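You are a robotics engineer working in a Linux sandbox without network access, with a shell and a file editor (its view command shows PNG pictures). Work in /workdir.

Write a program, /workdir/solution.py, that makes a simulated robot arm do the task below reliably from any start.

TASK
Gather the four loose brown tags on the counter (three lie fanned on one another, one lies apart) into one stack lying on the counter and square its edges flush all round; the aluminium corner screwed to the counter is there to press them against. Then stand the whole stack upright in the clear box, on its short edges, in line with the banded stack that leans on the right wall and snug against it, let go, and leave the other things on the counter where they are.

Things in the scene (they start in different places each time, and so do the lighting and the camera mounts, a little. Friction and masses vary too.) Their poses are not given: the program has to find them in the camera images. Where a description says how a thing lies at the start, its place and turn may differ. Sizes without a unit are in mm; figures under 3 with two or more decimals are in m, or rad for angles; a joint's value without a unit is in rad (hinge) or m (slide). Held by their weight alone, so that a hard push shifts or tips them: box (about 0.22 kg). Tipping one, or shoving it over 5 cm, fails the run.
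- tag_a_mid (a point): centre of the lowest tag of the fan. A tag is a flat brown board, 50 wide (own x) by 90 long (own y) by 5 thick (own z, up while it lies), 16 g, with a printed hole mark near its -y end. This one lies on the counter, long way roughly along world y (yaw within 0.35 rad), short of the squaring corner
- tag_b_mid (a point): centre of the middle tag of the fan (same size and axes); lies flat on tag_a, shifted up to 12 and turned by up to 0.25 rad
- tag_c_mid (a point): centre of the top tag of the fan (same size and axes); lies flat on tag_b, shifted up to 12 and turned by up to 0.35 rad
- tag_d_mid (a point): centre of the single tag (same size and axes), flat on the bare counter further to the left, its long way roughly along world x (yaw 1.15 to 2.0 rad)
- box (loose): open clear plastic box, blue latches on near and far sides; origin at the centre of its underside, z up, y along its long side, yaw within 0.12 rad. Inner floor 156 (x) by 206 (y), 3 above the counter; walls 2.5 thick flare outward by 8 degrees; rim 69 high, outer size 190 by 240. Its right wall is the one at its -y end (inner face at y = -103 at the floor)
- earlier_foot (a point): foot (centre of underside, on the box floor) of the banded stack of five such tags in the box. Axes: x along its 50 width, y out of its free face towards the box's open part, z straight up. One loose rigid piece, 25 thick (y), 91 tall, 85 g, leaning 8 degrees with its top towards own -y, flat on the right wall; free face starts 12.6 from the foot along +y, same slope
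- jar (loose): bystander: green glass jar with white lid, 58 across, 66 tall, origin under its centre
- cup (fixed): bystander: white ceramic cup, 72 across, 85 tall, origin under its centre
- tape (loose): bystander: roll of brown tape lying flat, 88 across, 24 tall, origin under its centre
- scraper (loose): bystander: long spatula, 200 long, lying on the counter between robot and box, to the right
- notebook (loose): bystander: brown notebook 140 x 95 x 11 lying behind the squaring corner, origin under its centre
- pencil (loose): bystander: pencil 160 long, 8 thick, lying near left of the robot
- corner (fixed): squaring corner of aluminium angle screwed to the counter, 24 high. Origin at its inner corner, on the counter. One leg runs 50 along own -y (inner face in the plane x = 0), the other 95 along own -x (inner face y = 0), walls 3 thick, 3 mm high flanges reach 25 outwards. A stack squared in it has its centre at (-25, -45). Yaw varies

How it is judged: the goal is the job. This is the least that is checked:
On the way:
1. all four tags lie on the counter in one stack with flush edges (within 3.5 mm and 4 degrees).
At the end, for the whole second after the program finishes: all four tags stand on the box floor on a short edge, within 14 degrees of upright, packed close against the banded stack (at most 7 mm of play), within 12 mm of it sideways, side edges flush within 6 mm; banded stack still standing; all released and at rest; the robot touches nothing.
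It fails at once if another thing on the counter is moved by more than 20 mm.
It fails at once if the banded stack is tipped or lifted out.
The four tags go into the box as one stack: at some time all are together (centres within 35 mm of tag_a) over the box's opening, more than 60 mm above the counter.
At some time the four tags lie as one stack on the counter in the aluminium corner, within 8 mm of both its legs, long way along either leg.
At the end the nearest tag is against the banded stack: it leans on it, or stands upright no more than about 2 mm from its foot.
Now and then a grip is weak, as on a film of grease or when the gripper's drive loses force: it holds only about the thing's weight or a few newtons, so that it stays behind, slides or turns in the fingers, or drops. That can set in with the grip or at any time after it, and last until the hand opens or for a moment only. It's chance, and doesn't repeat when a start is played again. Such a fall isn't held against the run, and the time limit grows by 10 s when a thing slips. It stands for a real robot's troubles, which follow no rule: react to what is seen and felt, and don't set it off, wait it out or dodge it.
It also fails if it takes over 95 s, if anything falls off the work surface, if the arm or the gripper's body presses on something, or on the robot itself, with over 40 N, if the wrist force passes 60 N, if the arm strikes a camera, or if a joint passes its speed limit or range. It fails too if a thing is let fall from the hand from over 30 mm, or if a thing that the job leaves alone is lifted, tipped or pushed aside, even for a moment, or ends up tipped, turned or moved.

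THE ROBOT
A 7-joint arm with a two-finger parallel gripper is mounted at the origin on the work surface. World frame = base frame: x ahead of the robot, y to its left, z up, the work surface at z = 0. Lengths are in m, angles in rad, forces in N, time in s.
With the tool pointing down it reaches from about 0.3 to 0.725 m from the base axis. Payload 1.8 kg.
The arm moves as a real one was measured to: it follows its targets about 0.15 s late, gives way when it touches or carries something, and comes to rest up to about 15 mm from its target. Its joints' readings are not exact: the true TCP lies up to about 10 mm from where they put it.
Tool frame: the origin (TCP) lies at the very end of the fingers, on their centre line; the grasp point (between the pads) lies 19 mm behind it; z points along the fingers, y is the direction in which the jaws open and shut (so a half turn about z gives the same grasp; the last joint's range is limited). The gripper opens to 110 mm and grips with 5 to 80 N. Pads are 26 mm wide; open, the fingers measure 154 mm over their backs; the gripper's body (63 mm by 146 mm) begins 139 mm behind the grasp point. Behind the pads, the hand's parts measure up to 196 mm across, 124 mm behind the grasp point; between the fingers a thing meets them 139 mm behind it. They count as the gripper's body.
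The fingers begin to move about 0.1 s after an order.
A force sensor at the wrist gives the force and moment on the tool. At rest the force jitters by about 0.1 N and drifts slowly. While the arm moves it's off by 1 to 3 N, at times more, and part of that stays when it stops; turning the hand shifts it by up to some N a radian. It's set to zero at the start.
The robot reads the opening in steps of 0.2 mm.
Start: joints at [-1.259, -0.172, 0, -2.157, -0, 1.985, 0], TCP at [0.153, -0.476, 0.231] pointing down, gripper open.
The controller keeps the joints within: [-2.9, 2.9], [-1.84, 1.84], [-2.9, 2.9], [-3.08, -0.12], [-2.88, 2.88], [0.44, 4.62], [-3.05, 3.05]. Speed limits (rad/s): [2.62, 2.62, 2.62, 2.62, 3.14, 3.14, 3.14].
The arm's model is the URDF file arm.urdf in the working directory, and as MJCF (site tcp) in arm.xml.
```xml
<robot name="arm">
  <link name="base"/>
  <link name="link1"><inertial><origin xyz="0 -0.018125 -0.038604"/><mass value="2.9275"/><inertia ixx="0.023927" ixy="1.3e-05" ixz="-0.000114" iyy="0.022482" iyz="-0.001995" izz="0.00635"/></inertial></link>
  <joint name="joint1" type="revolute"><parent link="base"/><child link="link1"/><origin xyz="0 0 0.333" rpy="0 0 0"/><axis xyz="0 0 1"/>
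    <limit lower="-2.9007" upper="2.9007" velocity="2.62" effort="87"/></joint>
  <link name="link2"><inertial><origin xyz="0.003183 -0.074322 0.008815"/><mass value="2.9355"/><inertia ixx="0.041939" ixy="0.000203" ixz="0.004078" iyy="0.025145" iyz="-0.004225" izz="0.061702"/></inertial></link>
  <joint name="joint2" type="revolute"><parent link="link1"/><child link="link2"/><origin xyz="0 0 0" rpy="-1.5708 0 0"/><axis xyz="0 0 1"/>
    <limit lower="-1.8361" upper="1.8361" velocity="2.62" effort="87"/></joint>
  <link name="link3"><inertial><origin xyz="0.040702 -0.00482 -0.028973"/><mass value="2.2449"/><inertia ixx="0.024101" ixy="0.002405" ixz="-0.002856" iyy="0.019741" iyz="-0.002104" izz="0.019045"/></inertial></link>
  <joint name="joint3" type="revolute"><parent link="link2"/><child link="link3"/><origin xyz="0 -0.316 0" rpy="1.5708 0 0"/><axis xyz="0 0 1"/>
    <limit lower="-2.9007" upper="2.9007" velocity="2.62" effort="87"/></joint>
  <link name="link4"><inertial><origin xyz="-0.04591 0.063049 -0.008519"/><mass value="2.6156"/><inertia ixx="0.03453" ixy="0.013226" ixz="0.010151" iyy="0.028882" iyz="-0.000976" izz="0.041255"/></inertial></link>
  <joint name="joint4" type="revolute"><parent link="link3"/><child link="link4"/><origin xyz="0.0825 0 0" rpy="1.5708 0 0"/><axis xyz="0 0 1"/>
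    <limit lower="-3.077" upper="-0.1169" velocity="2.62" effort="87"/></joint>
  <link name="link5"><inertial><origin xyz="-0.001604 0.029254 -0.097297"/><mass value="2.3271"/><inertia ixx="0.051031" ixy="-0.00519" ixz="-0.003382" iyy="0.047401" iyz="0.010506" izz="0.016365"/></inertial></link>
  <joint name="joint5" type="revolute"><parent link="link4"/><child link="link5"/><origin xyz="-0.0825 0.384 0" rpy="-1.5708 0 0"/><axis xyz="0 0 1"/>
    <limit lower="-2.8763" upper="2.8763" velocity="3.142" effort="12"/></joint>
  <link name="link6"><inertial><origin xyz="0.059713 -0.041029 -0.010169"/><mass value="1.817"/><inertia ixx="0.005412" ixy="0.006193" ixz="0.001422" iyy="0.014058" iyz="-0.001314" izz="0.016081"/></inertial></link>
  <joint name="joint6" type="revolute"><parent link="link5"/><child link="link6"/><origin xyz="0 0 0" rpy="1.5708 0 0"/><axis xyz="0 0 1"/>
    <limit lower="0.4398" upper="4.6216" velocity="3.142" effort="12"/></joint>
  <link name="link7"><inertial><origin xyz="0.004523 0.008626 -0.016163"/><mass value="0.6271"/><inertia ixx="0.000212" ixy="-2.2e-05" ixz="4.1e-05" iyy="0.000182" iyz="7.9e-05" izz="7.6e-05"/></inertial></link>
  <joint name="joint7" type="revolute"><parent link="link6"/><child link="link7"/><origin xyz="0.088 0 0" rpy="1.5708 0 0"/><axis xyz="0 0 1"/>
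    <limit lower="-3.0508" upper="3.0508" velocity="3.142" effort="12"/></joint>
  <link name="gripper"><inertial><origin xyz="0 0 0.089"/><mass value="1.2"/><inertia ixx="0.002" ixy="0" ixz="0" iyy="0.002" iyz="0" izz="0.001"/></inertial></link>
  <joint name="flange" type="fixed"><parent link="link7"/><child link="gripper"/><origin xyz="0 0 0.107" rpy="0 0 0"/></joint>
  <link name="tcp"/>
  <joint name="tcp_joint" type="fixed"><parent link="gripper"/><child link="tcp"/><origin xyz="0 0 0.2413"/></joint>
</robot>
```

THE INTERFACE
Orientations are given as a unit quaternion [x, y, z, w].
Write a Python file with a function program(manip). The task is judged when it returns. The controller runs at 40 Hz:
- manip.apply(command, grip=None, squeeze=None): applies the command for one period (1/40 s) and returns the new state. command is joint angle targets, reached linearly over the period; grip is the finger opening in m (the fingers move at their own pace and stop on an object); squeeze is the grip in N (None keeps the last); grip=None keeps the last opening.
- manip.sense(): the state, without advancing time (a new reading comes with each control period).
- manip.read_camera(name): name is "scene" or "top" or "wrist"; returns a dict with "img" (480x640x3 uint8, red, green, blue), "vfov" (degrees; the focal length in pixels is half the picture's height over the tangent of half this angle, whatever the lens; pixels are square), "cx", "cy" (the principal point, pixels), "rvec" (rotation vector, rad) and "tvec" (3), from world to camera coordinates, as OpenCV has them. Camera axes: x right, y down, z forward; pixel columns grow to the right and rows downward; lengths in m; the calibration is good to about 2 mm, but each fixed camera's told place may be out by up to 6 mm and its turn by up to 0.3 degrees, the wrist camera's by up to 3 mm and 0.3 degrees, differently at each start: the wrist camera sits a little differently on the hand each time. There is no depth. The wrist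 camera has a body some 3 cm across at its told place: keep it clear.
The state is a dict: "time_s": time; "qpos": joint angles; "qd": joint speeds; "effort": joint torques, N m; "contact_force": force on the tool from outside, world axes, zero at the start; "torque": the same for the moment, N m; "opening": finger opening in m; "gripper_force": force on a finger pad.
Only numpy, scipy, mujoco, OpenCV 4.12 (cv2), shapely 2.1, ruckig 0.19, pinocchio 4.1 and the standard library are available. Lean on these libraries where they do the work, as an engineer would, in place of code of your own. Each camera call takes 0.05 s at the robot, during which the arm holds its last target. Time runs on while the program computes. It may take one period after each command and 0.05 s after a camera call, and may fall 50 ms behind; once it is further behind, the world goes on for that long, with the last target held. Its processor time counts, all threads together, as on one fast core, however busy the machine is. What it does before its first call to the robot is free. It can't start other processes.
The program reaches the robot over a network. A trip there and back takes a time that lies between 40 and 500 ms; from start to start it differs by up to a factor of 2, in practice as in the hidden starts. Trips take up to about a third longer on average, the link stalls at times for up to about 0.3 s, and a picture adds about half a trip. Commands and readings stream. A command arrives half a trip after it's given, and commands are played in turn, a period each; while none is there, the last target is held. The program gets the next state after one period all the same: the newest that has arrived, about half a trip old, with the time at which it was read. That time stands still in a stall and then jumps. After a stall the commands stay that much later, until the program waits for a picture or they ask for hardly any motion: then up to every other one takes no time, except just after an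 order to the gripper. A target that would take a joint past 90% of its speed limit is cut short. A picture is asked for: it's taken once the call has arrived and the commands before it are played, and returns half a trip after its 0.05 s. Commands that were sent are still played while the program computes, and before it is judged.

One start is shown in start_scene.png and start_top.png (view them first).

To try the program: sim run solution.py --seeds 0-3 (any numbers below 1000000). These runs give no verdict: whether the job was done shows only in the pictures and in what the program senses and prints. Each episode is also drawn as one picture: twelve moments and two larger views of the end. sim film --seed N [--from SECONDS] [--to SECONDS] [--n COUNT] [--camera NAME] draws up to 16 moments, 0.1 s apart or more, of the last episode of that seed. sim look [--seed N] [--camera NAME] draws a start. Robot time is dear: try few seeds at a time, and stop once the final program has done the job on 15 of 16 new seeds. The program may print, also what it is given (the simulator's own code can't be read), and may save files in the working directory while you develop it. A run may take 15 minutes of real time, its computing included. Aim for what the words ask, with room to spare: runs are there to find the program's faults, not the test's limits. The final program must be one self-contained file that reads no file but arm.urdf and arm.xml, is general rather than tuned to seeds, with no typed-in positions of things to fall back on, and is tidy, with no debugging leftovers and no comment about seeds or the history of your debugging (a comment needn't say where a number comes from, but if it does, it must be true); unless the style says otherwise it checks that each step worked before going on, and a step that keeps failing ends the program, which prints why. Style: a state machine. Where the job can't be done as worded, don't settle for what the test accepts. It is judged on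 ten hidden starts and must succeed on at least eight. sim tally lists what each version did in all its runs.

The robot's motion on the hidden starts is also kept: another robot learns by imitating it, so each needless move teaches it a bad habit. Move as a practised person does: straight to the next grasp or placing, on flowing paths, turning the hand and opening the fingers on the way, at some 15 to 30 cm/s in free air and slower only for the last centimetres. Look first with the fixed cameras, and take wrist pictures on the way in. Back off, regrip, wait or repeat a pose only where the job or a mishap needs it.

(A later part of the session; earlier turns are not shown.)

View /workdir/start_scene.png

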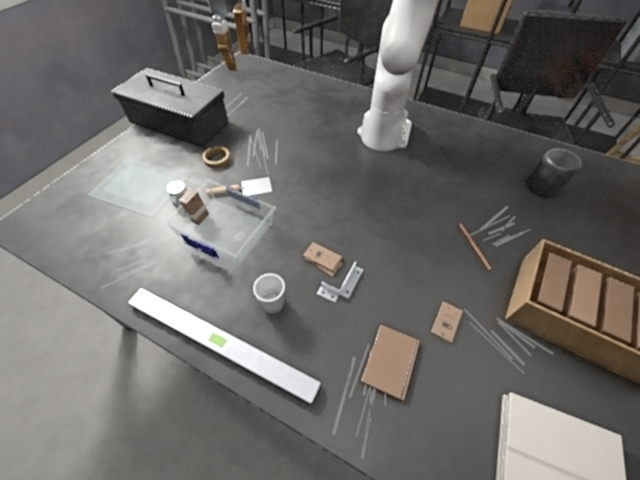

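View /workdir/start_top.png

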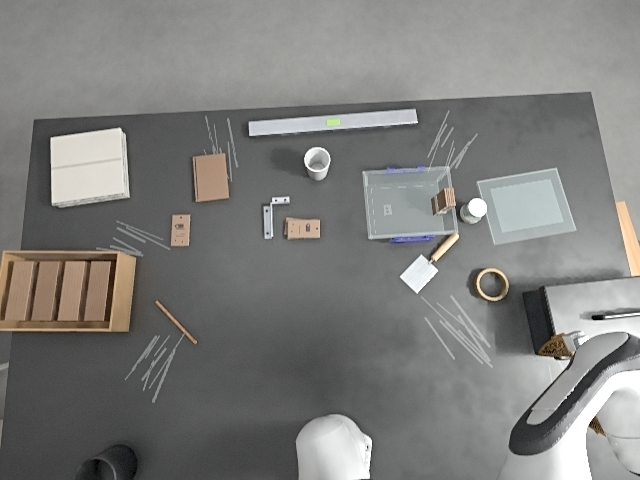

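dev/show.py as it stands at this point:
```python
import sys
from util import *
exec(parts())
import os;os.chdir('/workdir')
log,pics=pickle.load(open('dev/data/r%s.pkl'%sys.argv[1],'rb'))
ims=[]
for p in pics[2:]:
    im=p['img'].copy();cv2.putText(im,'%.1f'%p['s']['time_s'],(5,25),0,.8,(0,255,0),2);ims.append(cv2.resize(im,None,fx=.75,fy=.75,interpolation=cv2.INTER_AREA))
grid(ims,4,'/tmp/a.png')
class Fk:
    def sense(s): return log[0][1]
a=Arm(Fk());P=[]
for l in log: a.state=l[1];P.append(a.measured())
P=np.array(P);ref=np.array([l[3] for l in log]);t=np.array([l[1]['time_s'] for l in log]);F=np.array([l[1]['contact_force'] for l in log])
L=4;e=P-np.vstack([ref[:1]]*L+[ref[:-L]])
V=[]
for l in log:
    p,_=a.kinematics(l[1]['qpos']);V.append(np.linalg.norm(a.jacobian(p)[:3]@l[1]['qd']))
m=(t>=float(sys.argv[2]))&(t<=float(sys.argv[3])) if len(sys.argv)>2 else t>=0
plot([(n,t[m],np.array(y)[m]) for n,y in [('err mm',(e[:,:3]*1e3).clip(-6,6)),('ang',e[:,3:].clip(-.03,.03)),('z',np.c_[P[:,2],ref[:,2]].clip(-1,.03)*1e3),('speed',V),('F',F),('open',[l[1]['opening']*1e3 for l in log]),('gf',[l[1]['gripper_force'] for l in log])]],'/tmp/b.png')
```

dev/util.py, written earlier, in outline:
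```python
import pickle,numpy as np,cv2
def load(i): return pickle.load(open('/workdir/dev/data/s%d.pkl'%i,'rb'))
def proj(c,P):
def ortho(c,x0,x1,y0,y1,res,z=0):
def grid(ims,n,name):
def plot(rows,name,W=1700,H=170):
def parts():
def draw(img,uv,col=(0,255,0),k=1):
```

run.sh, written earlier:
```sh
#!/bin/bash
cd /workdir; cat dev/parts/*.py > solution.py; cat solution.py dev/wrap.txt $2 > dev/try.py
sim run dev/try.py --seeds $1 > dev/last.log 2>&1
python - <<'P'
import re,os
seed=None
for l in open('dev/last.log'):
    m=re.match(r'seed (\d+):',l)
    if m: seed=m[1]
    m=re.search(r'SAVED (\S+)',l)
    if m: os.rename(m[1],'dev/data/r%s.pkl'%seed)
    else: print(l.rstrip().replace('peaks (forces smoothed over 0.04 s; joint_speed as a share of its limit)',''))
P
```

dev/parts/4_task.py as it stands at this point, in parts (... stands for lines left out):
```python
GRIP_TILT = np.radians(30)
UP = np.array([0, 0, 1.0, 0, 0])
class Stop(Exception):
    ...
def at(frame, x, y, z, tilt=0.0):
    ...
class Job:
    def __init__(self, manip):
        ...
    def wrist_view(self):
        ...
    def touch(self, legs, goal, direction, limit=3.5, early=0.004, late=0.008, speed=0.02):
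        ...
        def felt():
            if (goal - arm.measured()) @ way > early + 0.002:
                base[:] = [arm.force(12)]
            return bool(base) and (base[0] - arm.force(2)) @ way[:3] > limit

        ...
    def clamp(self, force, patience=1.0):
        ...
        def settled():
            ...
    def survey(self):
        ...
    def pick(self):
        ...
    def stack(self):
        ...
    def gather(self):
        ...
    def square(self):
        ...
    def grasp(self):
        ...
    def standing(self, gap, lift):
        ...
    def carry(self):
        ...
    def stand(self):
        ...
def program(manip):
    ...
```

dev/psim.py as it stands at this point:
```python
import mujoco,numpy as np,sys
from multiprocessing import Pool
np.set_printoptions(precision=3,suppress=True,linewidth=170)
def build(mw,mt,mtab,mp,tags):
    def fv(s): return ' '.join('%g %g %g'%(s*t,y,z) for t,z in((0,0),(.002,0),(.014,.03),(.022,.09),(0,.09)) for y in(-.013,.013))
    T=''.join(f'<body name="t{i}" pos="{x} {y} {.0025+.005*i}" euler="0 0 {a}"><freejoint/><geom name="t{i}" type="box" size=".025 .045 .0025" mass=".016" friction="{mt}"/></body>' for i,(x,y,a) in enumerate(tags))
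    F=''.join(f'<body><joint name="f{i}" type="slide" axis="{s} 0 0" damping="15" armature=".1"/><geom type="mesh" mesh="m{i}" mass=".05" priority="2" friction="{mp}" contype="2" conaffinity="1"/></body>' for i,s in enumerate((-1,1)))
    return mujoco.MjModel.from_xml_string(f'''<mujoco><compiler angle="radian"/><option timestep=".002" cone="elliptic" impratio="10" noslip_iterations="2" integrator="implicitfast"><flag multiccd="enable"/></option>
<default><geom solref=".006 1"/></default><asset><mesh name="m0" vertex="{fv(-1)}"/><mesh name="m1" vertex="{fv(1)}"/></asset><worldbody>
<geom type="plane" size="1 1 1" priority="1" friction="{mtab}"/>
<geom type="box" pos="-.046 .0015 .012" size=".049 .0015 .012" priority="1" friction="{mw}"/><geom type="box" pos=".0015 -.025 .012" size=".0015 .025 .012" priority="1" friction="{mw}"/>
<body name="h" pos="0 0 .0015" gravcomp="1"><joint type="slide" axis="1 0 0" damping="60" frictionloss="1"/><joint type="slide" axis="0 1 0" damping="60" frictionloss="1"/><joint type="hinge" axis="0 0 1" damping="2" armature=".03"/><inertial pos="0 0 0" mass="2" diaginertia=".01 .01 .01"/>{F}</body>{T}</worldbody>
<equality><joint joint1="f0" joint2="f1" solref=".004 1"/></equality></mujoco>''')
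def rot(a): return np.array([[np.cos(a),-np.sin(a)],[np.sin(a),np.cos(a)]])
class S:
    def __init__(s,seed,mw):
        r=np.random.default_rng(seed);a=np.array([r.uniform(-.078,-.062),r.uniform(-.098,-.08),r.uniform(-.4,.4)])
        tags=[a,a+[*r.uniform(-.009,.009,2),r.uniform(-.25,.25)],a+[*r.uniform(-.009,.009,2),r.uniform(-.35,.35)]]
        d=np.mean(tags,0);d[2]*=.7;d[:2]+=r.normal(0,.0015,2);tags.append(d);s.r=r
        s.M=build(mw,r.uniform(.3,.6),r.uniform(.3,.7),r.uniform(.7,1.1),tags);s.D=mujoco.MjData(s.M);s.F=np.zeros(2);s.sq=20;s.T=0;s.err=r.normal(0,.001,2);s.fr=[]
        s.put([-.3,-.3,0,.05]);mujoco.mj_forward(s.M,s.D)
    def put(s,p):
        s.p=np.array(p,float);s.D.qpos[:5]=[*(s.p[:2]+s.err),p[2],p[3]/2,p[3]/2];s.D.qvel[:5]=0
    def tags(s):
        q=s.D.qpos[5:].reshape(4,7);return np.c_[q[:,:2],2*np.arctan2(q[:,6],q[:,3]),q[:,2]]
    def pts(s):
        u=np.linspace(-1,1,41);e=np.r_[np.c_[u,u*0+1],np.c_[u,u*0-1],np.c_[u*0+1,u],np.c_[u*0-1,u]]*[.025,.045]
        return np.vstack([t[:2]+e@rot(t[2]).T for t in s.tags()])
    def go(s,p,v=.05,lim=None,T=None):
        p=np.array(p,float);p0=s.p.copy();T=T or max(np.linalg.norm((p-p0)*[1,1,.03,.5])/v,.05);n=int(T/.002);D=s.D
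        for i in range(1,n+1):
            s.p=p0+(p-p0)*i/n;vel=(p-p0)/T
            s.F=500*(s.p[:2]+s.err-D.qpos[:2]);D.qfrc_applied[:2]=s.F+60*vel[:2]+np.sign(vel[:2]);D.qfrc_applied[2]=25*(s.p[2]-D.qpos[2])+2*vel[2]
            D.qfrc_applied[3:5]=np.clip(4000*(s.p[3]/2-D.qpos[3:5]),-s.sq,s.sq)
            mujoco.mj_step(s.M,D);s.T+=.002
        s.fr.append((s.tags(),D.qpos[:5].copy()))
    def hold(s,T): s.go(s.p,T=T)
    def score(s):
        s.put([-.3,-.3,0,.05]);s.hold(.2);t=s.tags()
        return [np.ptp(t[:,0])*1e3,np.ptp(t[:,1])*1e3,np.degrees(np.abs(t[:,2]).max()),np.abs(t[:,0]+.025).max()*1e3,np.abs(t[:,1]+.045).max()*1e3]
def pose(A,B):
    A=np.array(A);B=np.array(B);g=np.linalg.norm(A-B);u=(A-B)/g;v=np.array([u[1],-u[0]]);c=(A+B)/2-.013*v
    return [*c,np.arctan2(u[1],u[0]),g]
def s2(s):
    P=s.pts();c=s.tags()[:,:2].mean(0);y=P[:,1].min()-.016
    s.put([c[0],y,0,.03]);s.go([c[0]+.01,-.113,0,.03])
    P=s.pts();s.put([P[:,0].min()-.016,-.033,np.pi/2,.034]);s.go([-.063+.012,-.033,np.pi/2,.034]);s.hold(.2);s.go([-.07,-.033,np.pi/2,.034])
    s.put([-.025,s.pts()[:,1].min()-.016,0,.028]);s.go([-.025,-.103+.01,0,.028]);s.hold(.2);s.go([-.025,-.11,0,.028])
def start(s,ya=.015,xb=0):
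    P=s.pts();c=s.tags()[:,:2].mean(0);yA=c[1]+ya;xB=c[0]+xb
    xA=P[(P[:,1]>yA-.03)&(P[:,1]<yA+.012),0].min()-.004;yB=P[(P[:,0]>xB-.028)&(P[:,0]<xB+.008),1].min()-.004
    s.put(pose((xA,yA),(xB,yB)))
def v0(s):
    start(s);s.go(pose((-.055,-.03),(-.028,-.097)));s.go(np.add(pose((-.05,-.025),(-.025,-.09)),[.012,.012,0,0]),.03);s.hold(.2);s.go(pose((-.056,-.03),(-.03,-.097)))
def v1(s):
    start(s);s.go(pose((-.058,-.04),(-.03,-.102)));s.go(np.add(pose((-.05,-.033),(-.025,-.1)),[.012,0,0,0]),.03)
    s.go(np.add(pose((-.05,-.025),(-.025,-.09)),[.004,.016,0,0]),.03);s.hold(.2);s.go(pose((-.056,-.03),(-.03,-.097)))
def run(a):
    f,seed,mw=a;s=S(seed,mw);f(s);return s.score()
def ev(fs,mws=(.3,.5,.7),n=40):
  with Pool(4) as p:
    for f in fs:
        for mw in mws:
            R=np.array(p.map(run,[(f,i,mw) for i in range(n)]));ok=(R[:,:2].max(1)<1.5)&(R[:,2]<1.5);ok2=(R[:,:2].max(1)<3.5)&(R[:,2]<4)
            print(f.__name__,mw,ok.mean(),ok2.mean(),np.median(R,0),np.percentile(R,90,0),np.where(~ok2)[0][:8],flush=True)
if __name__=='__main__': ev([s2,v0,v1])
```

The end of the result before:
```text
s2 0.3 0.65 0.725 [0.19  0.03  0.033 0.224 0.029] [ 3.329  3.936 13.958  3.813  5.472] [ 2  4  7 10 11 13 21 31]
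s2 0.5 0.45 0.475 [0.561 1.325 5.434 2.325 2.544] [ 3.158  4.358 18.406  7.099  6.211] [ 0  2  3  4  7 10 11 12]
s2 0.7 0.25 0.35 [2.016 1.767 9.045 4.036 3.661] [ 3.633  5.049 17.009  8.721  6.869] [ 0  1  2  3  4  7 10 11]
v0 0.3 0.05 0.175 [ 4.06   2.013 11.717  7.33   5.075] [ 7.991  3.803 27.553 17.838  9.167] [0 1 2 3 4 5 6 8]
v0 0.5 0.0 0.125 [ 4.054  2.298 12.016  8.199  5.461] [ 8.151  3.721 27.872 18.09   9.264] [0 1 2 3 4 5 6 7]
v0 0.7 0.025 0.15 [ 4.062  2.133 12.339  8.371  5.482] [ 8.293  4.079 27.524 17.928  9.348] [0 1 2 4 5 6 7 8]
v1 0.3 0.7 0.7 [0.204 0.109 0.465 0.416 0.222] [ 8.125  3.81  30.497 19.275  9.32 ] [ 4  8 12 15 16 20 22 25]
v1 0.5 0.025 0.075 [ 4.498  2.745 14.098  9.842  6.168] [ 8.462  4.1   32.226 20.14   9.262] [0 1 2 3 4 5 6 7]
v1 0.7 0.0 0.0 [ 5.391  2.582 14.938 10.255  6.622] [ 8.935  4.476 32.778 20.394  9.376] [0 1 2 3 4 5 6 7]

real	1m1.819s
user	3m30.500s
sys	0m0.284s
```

```bash
cd /workdir/dev; cat >> psim.py <<'E'
def pic(f,seeds,mw,name='/tmp/a.png'):
    import cv2
    rows=[]
    for sd in seeds:
        s=S(sd,mw);s.fr.append((s.tags(),s.D.qpos[:5].copy()));f(s);ims=[]
        for t,h in s.fr:
            im=np.full((230,200,3),255,np.uint8);px=lambda P:(np.c_[160+P[:,0]*1250,15-P[:,1]*1250]*16).astype(np.int32)
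            pl=lambda P,c:cv2.polylines(im,[px(np.array(P))],True,c,1,cv2.LINE_AA,4)
            pl([(-.095,0),(0,0),(0,-.05),(.003,-.05),(.003,.003),(-.095,.003)],(0,0,0))
            for k,c in zip(t,[(255,0,0),(0,160,0),(0,0,255),(0,150,200)]): pl(k[:2]+np.array([(-1,-1),(1,-1),(1,1),(-1,1)])*[.025,.045]@rot(k[2]).T,c)
            for sg in(-1,1): pl(h[:2]+np.array([(sg*h[3],-.013),(sg*h[3],.013),(sg*(h[3]+.005),.013),(sg*(h[3]+.005),-.013)])@rot(h[2]).T,(0,0,0))
            ims.append(im)
        rows.append(np.hstack(ims[-9:]))
    w=min(r.shape[1] for r in rows);cv2.imwrite(name,np.vstack([r[:,-w:] for r in rows]))
E
python -c "
from psim import *
pic(s2,[0,2,3,4,7,10],.5)"
```

View /tmp/a.png

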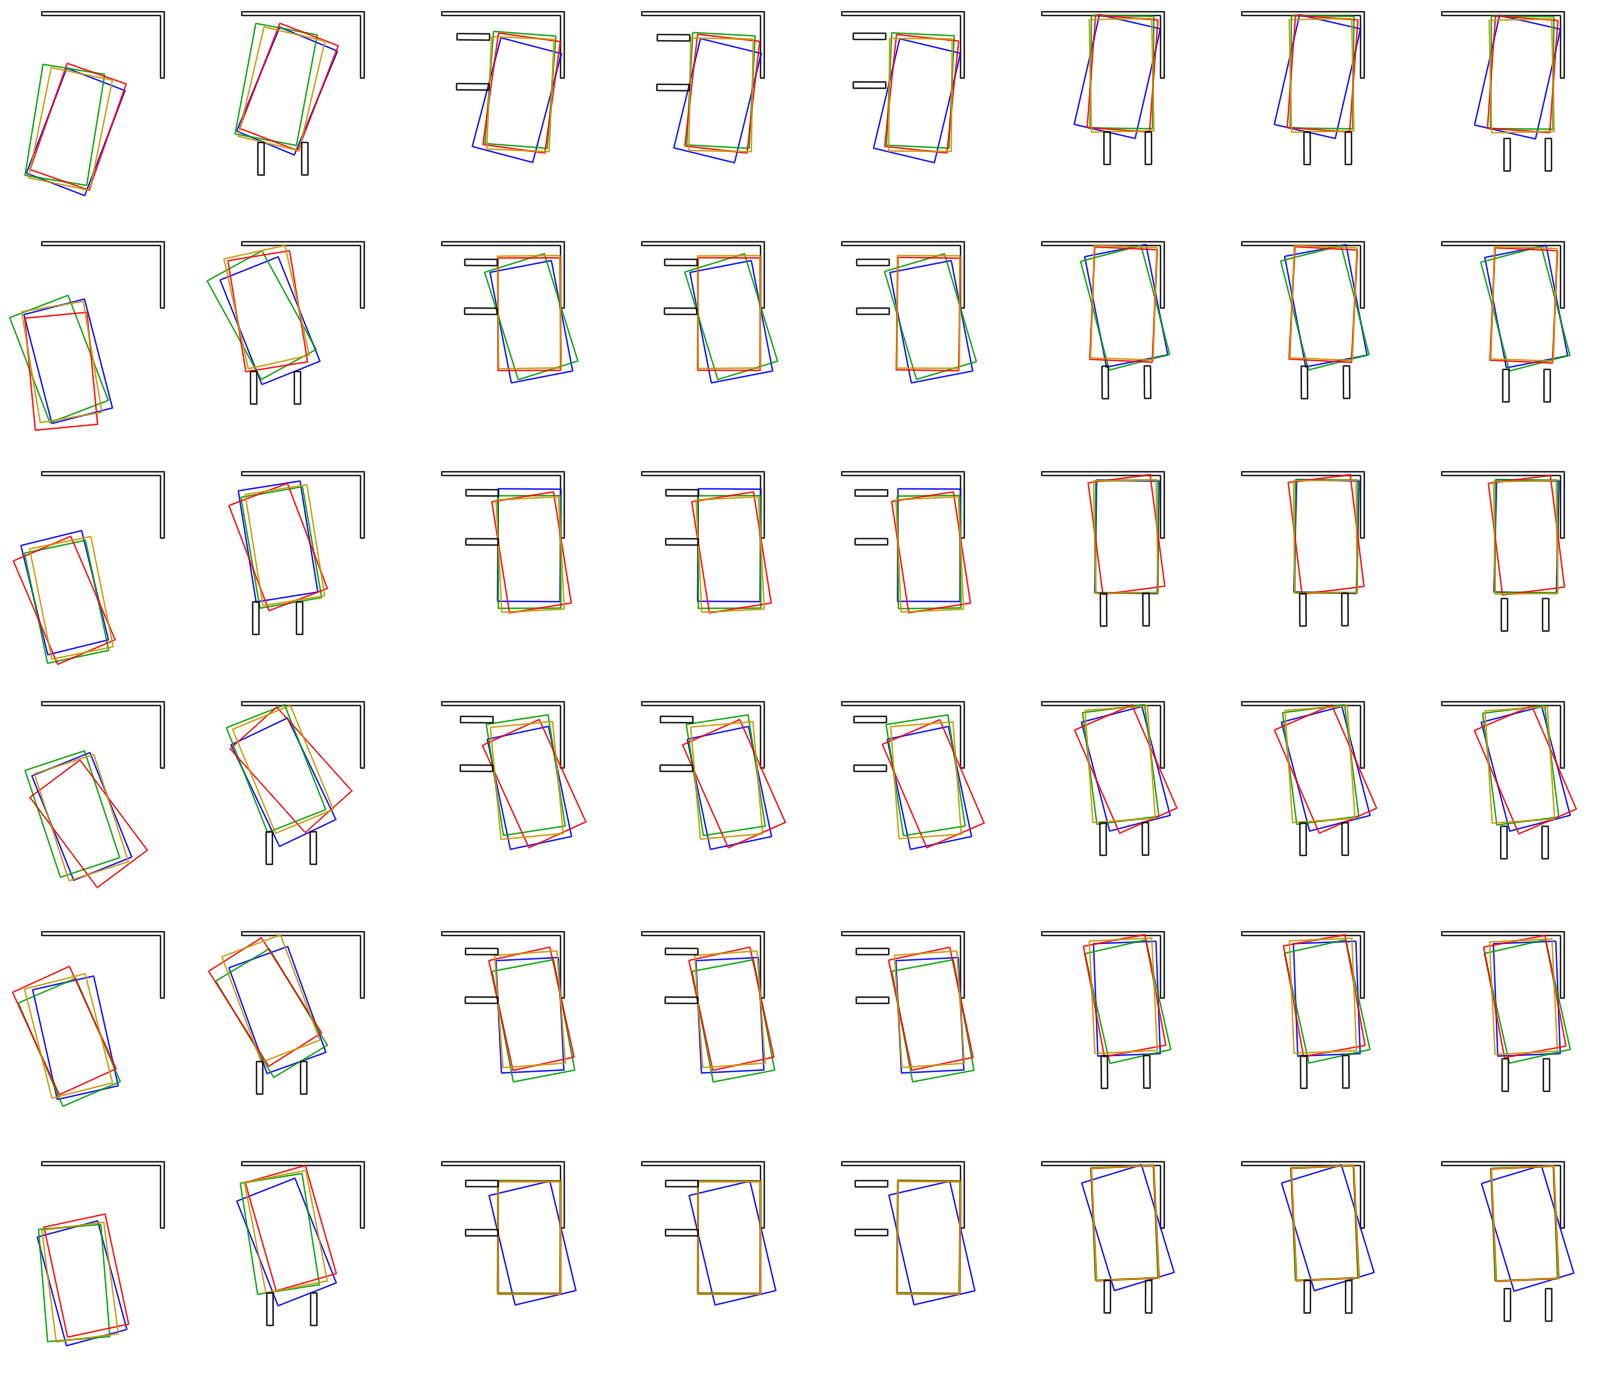

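```bash
cd /workdir/dev; python - <<'E'
p='parts/4_task.py';s=open(p).read()
s=s.replace('''            if (goal - arm.measured()) @ way > early + 0.002:
                base[:] = [arm.force(12)]
            return bool(base) and (base[0] - arm.force(2)) @ way[:3] > limit
''','''            off = goal - arm.measured()
            if off @ way > early + 0.002 or np.linalg.norm(off[:3]) > 0.02:
                base[:] = [arm.force(12)]
                return False
            return (base[0] - arm.force(2)) @ way[:3] > limit
''')
open(p,'w').write(s)
E
cat > x2.txt <<'E'
def gather(self):
    arm = self.arm;c=self.corner
    local = to_local(c, self.fan[:3])
    spot = at(c, local[0], local[1] - 0.005, 0)
    hit = self.touch([Leg(spot, 0.05)], spot, [0, 0, -1])
    print("hit", hit)
    c[2] = spot[2] = hit[2]
    arm.follow([Leg(spot + 0.0015 * UP, ramp=0.12)])
    print("width", self.clamp(5, 2)); self.wrist_view()
    for f in (10,20,40,80):
        arm.squeeze=f;arm.hold(.3);print(f,arm.state['opening'],arm.state['gripper_force'])
    self.wrist_view()
    arm.follow([Leg(at(c, -0.048, -0.062, 0.0015), 0.06)])
    arm.squeeze=5;self.wrist_view()
    arm.follow([Leg(at(c, -0.048, -0.008, 0.0015), 0.04)],lambda:to_local(c,arm.measured()[:3])[1]>-.022)
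    print(to_local(c,arm.measured()[:3]),arm.state['opening'],arm.force())
    arm.follow([Leg(at(c, -0.048, -0.022, 0.0015), 0.06)])
    for f in (5,10,20,40,80):
        arm.squeeze=f;arm.hold(.3);print(f,arm.state['opening'],arm.state['gripper_force'])
    self.wrist_view()
    arm.squeeze=10;arm.opening=.062;arm.hold(.2)
    arm.follow([Leg(at(c, -0.048, -0.07, 0.03,GRIP_TILT), 0.1)]);self.wrist_view()
Job.gather=gather
E
./run.sh 0 dev/x2.txt; python show.py 0 4 20
```

View /tmp/a.png

View /tmp/b.png

```text
seed 0: ran (19.69 s, 0.05 s of it while the program computed)
  : {'wrist_N': 8.11, 'joint_speed': 0.62}
  printed:
      4.3 tag [ 0.5965  0.3246 -0.      1.4949  0.    ] [ 0.5979  0.3199  0.0024  1.5124 -0.    ] 0.96875
      5.5 hit [ 0.599   0.3205  0.0016  1.5136 -0.0023]
      5.8 width 0.047596
      8.2 hit [ 0.5016  0.1531  0.0173  0.1363 -0.0002]
      8.8 corner [ 0.5805  0.2375  0.0016  0.072  -0.    ] [0.5767 0.2408 0.002  0.1067 0.    ] 0.6447368421052632
      9.6 hit [ 0.5024  0.1475  0.0019  0.1086 -0.0002]
     10.3 width 0.053301
     10.9 10 0.052323 8.950678686378524
     11.2 20 0.051182 18.04975138104055
     11.5 40 0.049552 36.74088151892647
     11.8 80 0.048085 75.24498010094248
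     14.8 [-0.0497 -0.0219  0.0008] 0.049552 [ 1.2017 -7.5339  0.327 ]
     15.5 5 0.049552 4.997254908084869
     15.8 10 0.049063 9.996742755174637
     16.1 20 0.048248 19.99618431961819
     16.4 40 0.047759 40.04962550775247
     16.7 80 0.04727 80.00934116103053
seed 0 drawn, picture: /workdir/pics/film_25_0.png
1 run
```

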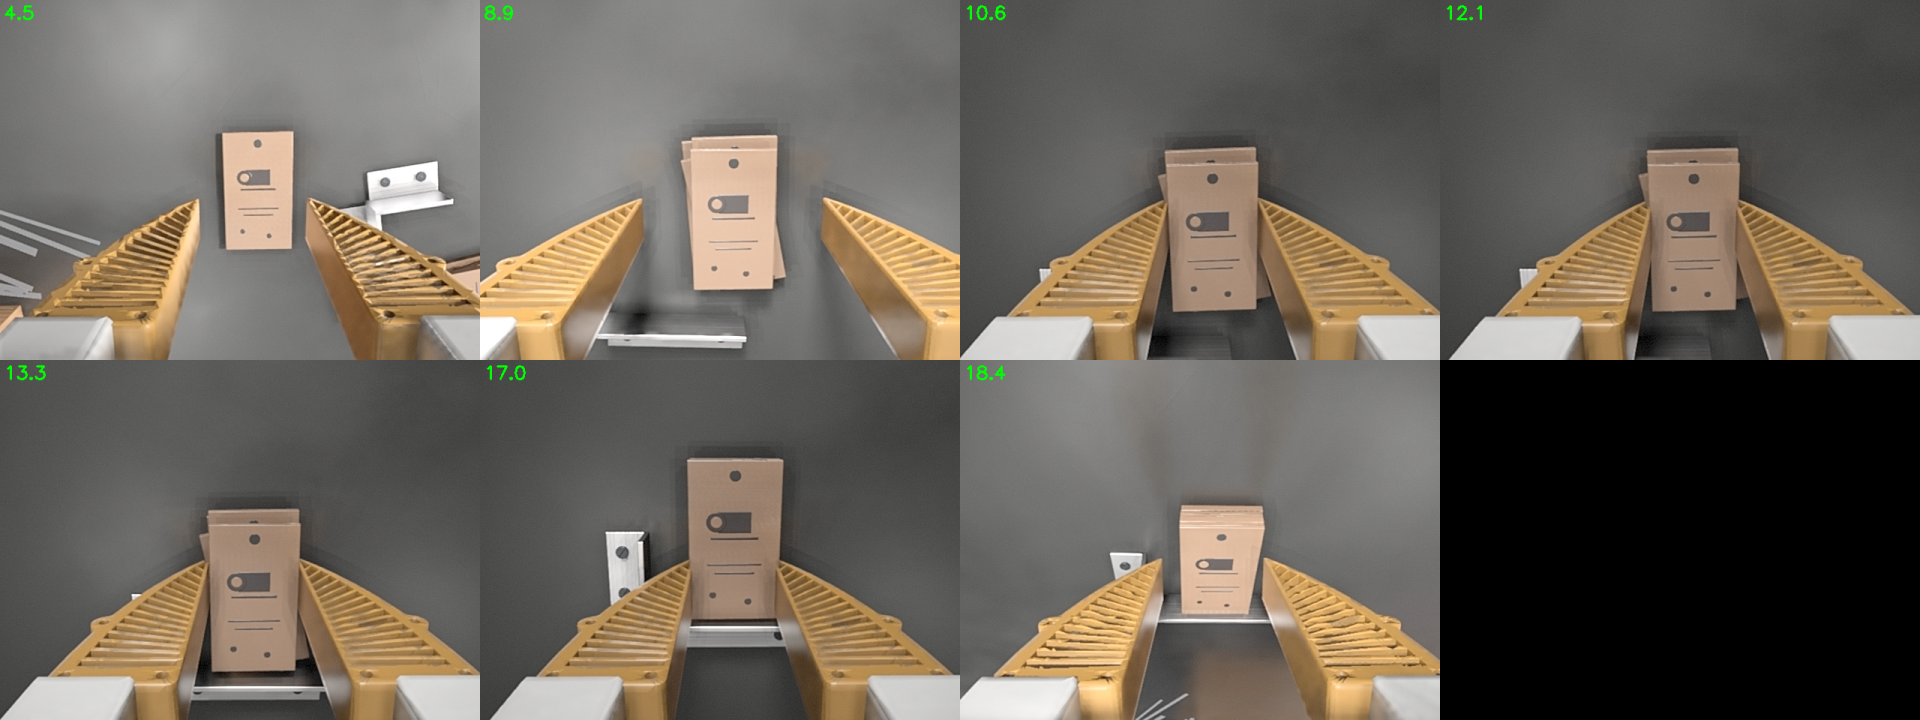

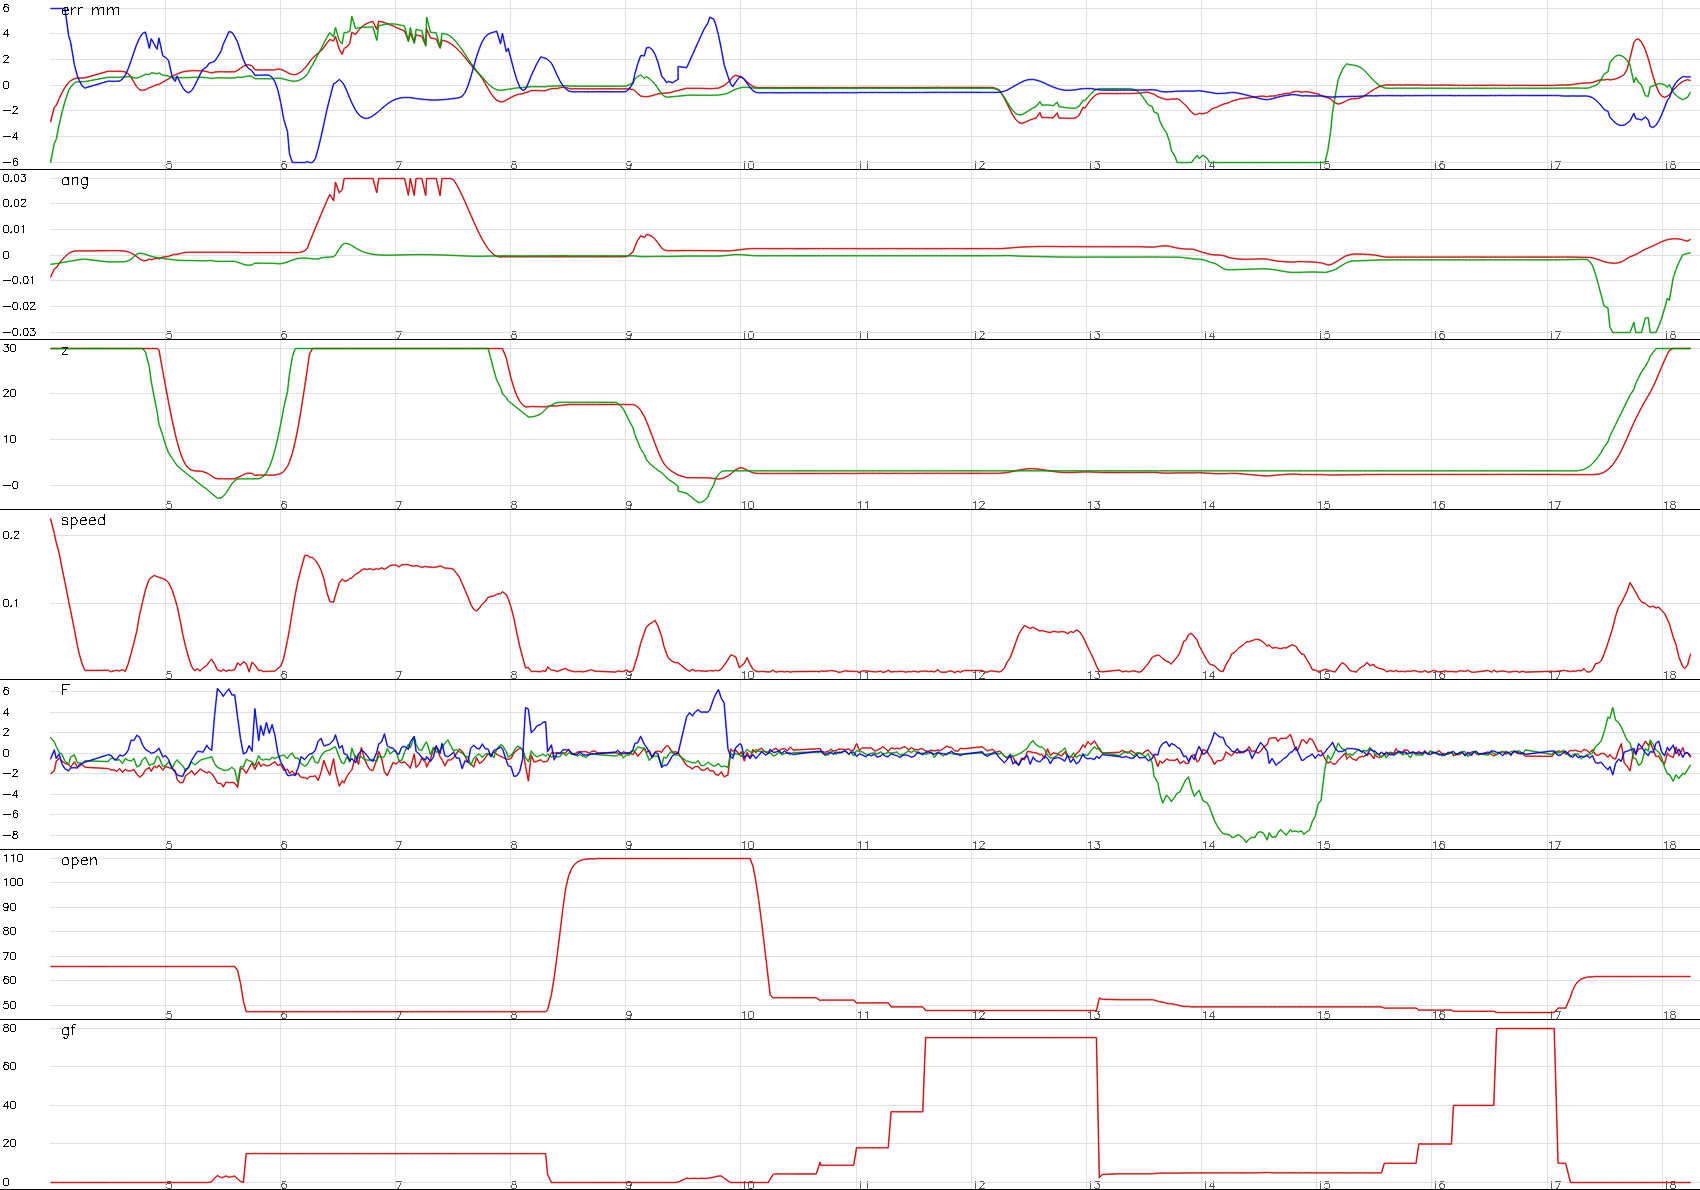

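```bash
cd /workdir/dev; sed -i 's/priority="2" friction="{mp}"/priority="2" solref=".008 1" solimp=".93 .98 .002" friction="{mp}"/; s/clip(4000\*/clip(12000*/; s/r.uniform(.7,1.1),tags/r.uniform(.7,1.0),tags/' psim.py; cat > ps2.py <<'E'
from psim import *
def grab(s,back,firm=70):
    t=s.tags();yaw=t[3,2];P=(s.pts()-t[3,:2])@rot(yaw);y=P[:,1].min()+back
    c=t[3,:2]+rot(yaw)@[0,y];s.put([*c,yaw,.1]);s.sq=5;s.go([*c,yaw,.04],T=.3);s.sq=firm;s.hold(.15)
    P=(s.pts()-c)@rot(yaw);s.w0=s.D.qpos[3]*2
    s.go([-.046,-P[:,1].max()-.004,0,.04],.07);s.sq=5
def rear(s):
    grab(s,.021);s.go([-.046,-.065+.016,0,.04],.04);s.hold(.2);s.w=s.D.qpos[3]*2
    s.go([-.024,-.065+.004,0,.04],.05);s.hold(.1);s.go([-.025,-.066,0,.06],T=.2)
def mid(s):
    grab(s,.05);s.go([-.046,-.02+.016,0,.04],.04);s.hold(.2);s.w=s.D.qpos[3]*2;s.go([-.046,-.022,0,.06],T=.2)
def rearlong(s):
    grab(s,.03);s.go([-.046,-.02+.016,0,.04],.04);s.hold(.2);s.w=s.D.qpos[3]*2;s.go([-.046,-.022,0,.06],T=.2)
if __name__=='__main__':
    for i in range(4):
        s=S(i,.4);t=s.tags()[:,2];mid(s);print(t-t[3],s.w0,s.w)
    ev([rear,mid,rearlong])
E
time python ps2.py
```

```text
[-0.165  0.041 -0.135  0.   ] 0.04872194629444536 0.04980224161196131
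[-0.085 -0.123 -0.05   0.   ] 0.04818697158839871 0.04980615695134819
[ 0.086  0.2   -0.072  0.   ] 0.04939174916398813 0.049816063943886595
[0.042 0.008 0.206 0.   ] 0.04866806779614306 0.049796995660767014
rear 0.3 0.875 0.875 [0.033 0.014 0.081 0.099 0.19 ] [ 0.087  4.001  0.208 10.915  4.213] [ 3 18 19 22 31]
rear 0.5 0.85 0.875 [0.031 0.024 0.113 0.118 0.177] [ 0.078  4.414  0.248 10.948  4.768] [ 3 18 20 22 31]
rear 0.7 0.725 0.8 [0.041 0.076 0.123 0.546 0.276] [ 0.09   4.964  0.379 10.952  5.493] [ 3  5  9 18 20 23 25 31]
mid 0.3 0.9 0.9 [ 0.023  0.059  0.034 21.514  0.25 ] [ 0.059  0.273  0.062 23.021  1.235] [ 9 31 33 39]
mid 0.5 0.9 0.9 [ 0.026  0.064  0.032 21.291  0.418] [ 0.069  0.441  0.104 22.938  1.218] [ 9 31 33 39]
mid 0.7 0.9 0.9 [ 0.022  0.08   0.031 21.35   0.436] [ 0.057  0.366  0.071 22.929  1.665] [ 9 31 33 39]
rearlong 0.3 0.975 0.975 [ 0.025  0.053  0.029 21.381  0.19 ] [ 0.053  0.097  0.055 22.869  0.714] [23]
rearlong 0.5 0.975 0.975 [ 0.026  0.064  0.03  21.436  0.356] [ 0.05   0.116  0.067 22.748  1.042] [23]
rearlong 0.7 0.975 0.975 [ 0.022  0.065  0.031 21.116  0.401] [ 0.05   0.168  0.078 23.015  1.217] [23]

real	0m58.173s
user	3m13.281s
sys	0m0.193s
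```

```bash
cd /workdir/dev; python -c "
from ps2 import *
pic(rear,[3,18,20,22,31],.5);pic(mid,[9,31,33],.5,'/tmp/b.png')
import cv2
a,b=cv2.imread('/tmp/a.png'),cv2.imread('/tmp/b.png');w=max(a.shape[1],b.shape[1])
cv2.imwrite('/tmp/a.png',np.vstack([np.pad(x,((0,0),(0,w-x.shape[1]),(0,0))) for x in (a,b)]))"
```

View /tmp/a.png

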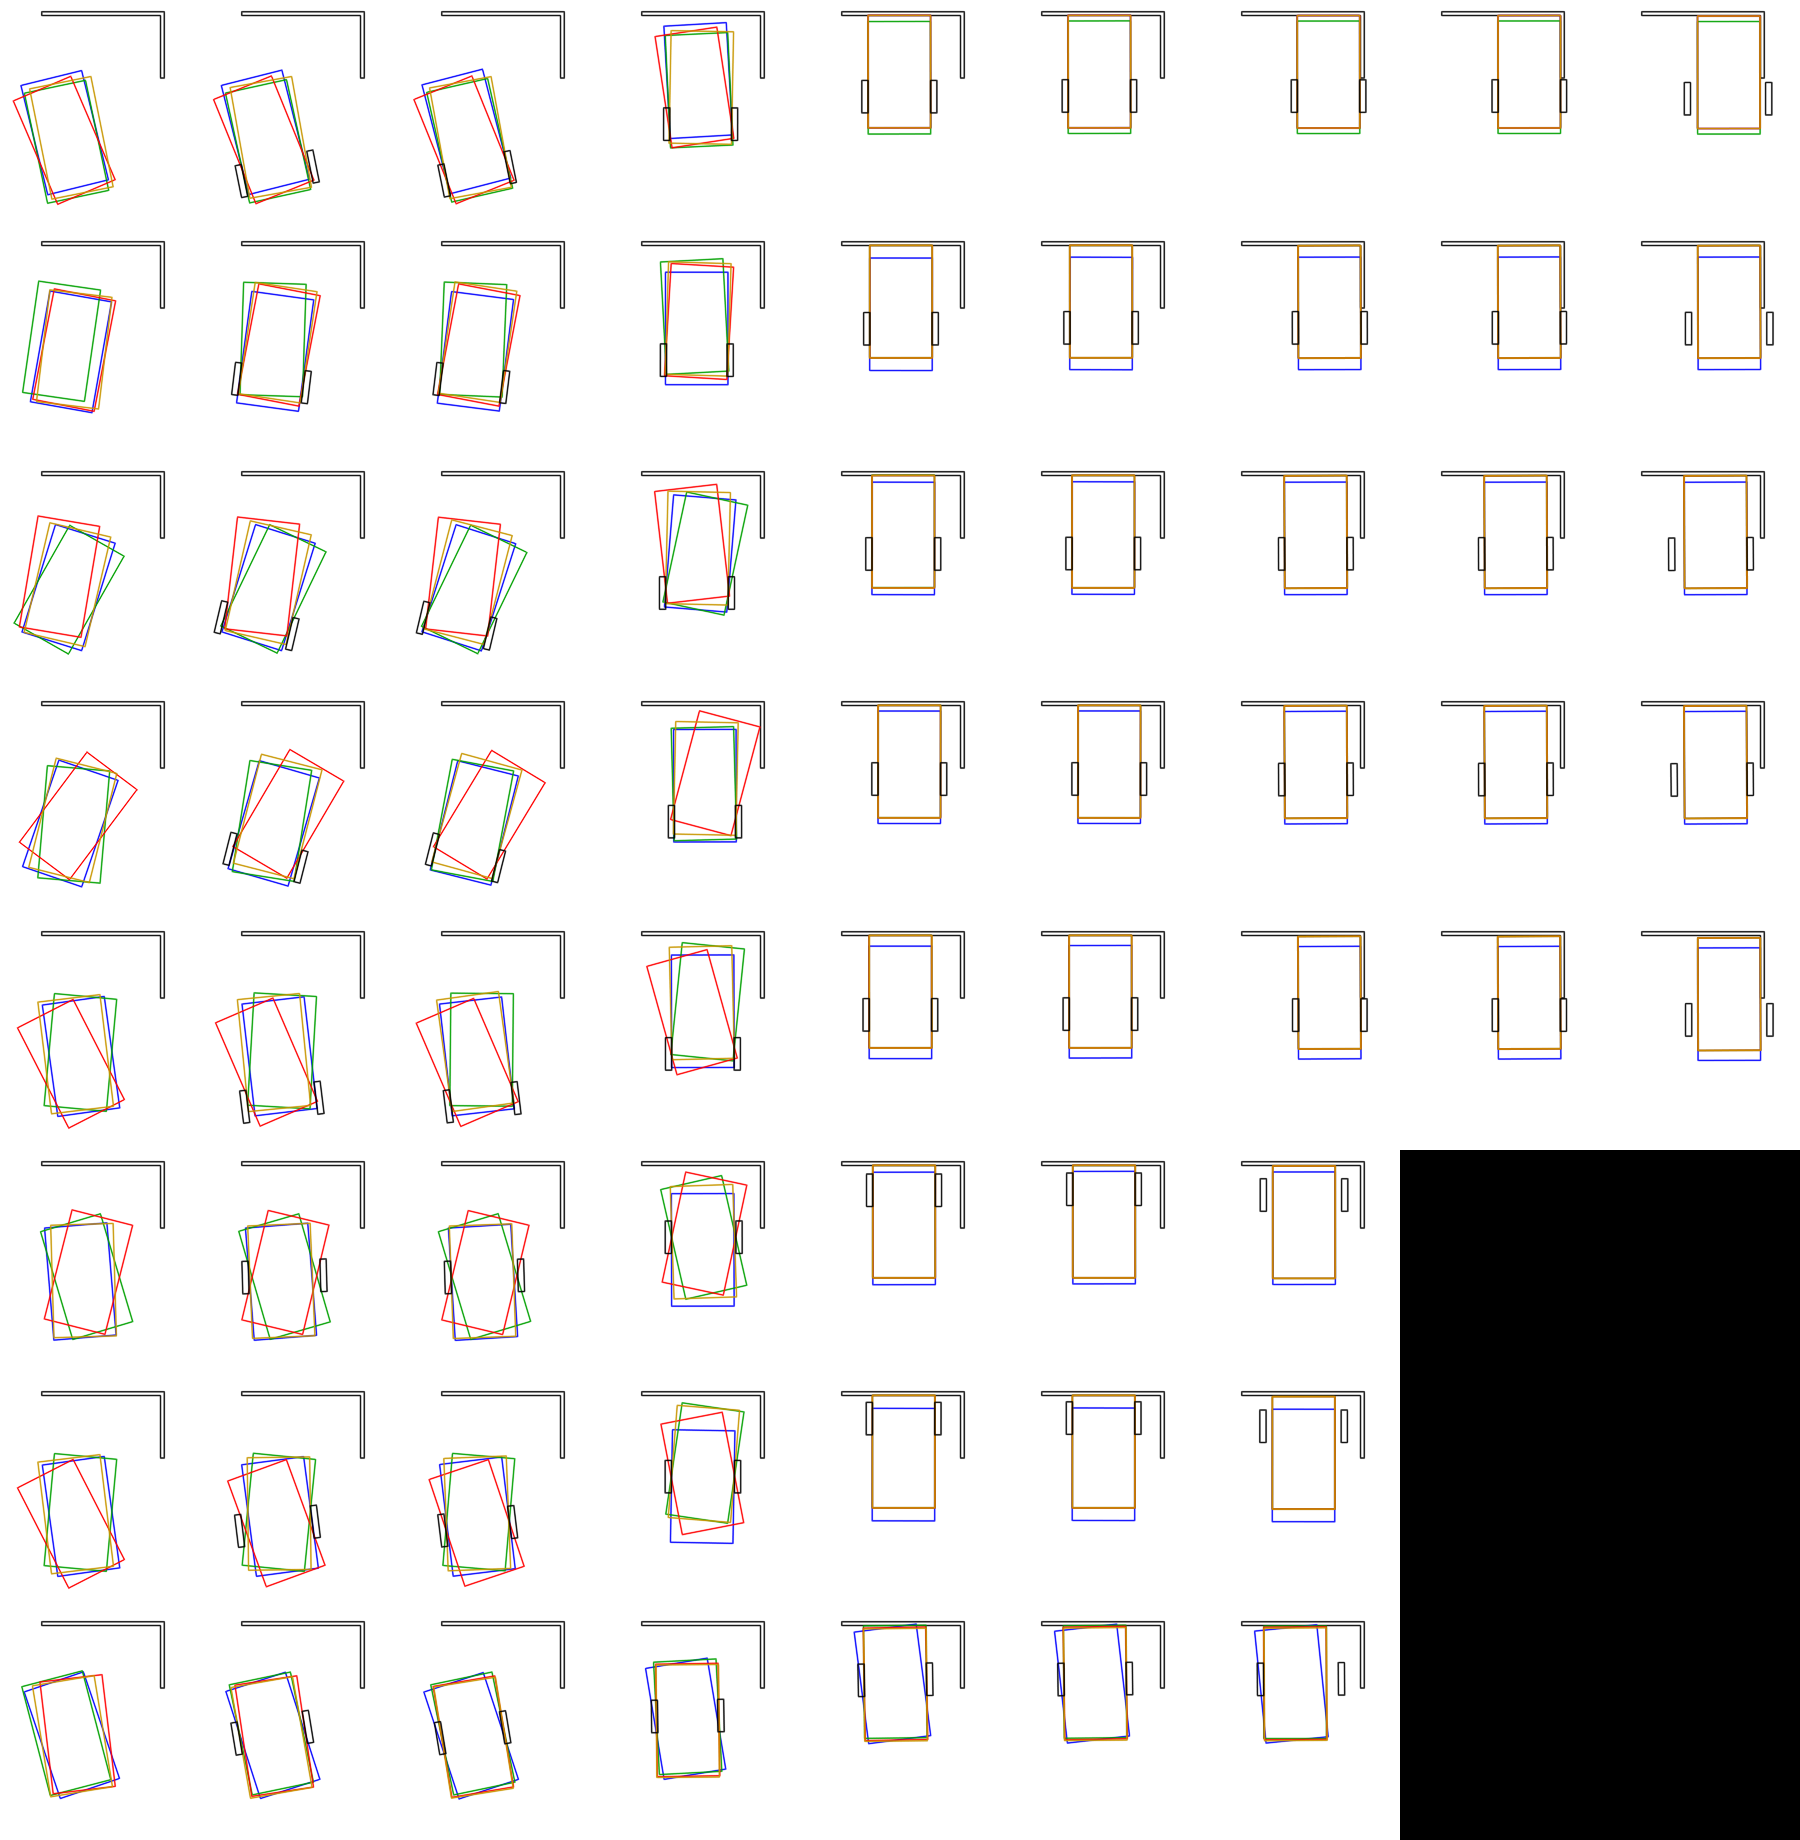

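```bash
cd /workdir/dev; cat >> util.py <<'E'
def wview(G,pics,i):
    v0=G['View'](pics[1]);m=G['mount_error'](v0,handpose(pics[1]['s']['qpos'])[0],pics[1]['s']['opening'])
    v=G['View'](pics[i]);h,_=handpose(pics[i]['s']['qpos']);v.hand=h;v.eye=v.eye+G['turn'](*h[3:])@m
    half=pics[i]['s']['opening']/2
    for side in (-1, 1):
        profile = [(0, 0), (0.002, 0), (0.016, 0.03), (0.026, 0.055), (0.034, 0.09), (0.034, 0.13), (0, 0.13)]
        v.hide(G['to_world'](h, [(side * (half + t), y, z) for t, z in profile for y in (-.013,.013)]))
    return v
E
python - <<'E'
from util import *
exec(parts())
log,pics=pickle.load(open('data/r0.pkl','rb'))
c=np.array([0.5767,0.2408,0.0019,0.1067,0]);ims=[]
for i in (-2,-1):
    v=wview(globals(),pics,i);g=at(c,-.048,-.045,0)
    p,s=fit_brown(v,tag_block(4),g,[.005,.005,.005,.05,1e-5],10);print(to_local(c,p[:3]),p[3],s,v.hand)
    im=cv2.resize(pics[i]['img'],None,fx=3,fy=3,interpolation=cv2.INTER_CUBIC);im[cv2.resize(v.hidden,None,fx=3,fy=3,interpolation=0)>0,2]=200
    draw(im,v.project(to_world(p,Edges.silhouette(tag_block(4),to_local(p,v.eye)).points)),k=3)
    draw(im,v.project(to_world(c,corner_edges().points)),(255,0,0),k=3)
    ims.append(im[350:1200,550:1450])
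grid(ims,2,'/tmp/a.png')
E
cat > ps3.py <<'E'
from ps2 import *
def r_(s,b):
    grab(s,b);s.go([-.044,-.066+.016,0,.04],.04);s.hold(.2)
    s.go([-.024,-.066+.004,0,.04],.05);s.hold(.1);s.go([-.025,-.066,0,.06],T=.2)
def r8(s): r_(s,.008)
def r12(s): r_(s,.012)
def r16(s): r_(s,.016)
if __name__=='__main__': ev([r8,r12,r16],(.4,),100)
E
python ps3.py
```

View /tmp/a.png

```text
[-0.0482 -0.047   0.0011] 0.10145326713308032 0.8076923076923077 [ 0.5313  0.2136  0.0026  0.1061 -0.0017]
[-0.052  -0.0538 -0.0021] 0.0888025995064802 0.875 [0.5363 0.1672 0.0325 0.115  0.5254]
r8 0.4 0.88 0.89 [0.033 0.023 0.075 0.13  0.108] [ 0.5    2.14   0.511 10.959  2.654] [16 21 22 31 35 42 52 55]
r12 0.4 0.94 0.96 [0.027 0.019 0.067 0.112 0.096] [ 0.083  0.059  0.221 10.547  0.699] [22 31 35 42]
r16 0.4 0.96 0.97 [0.028 0.021 0.068 0.117 0.099] [0.077 0.056 0.222 1.592 0.849] [31 35 74]
```

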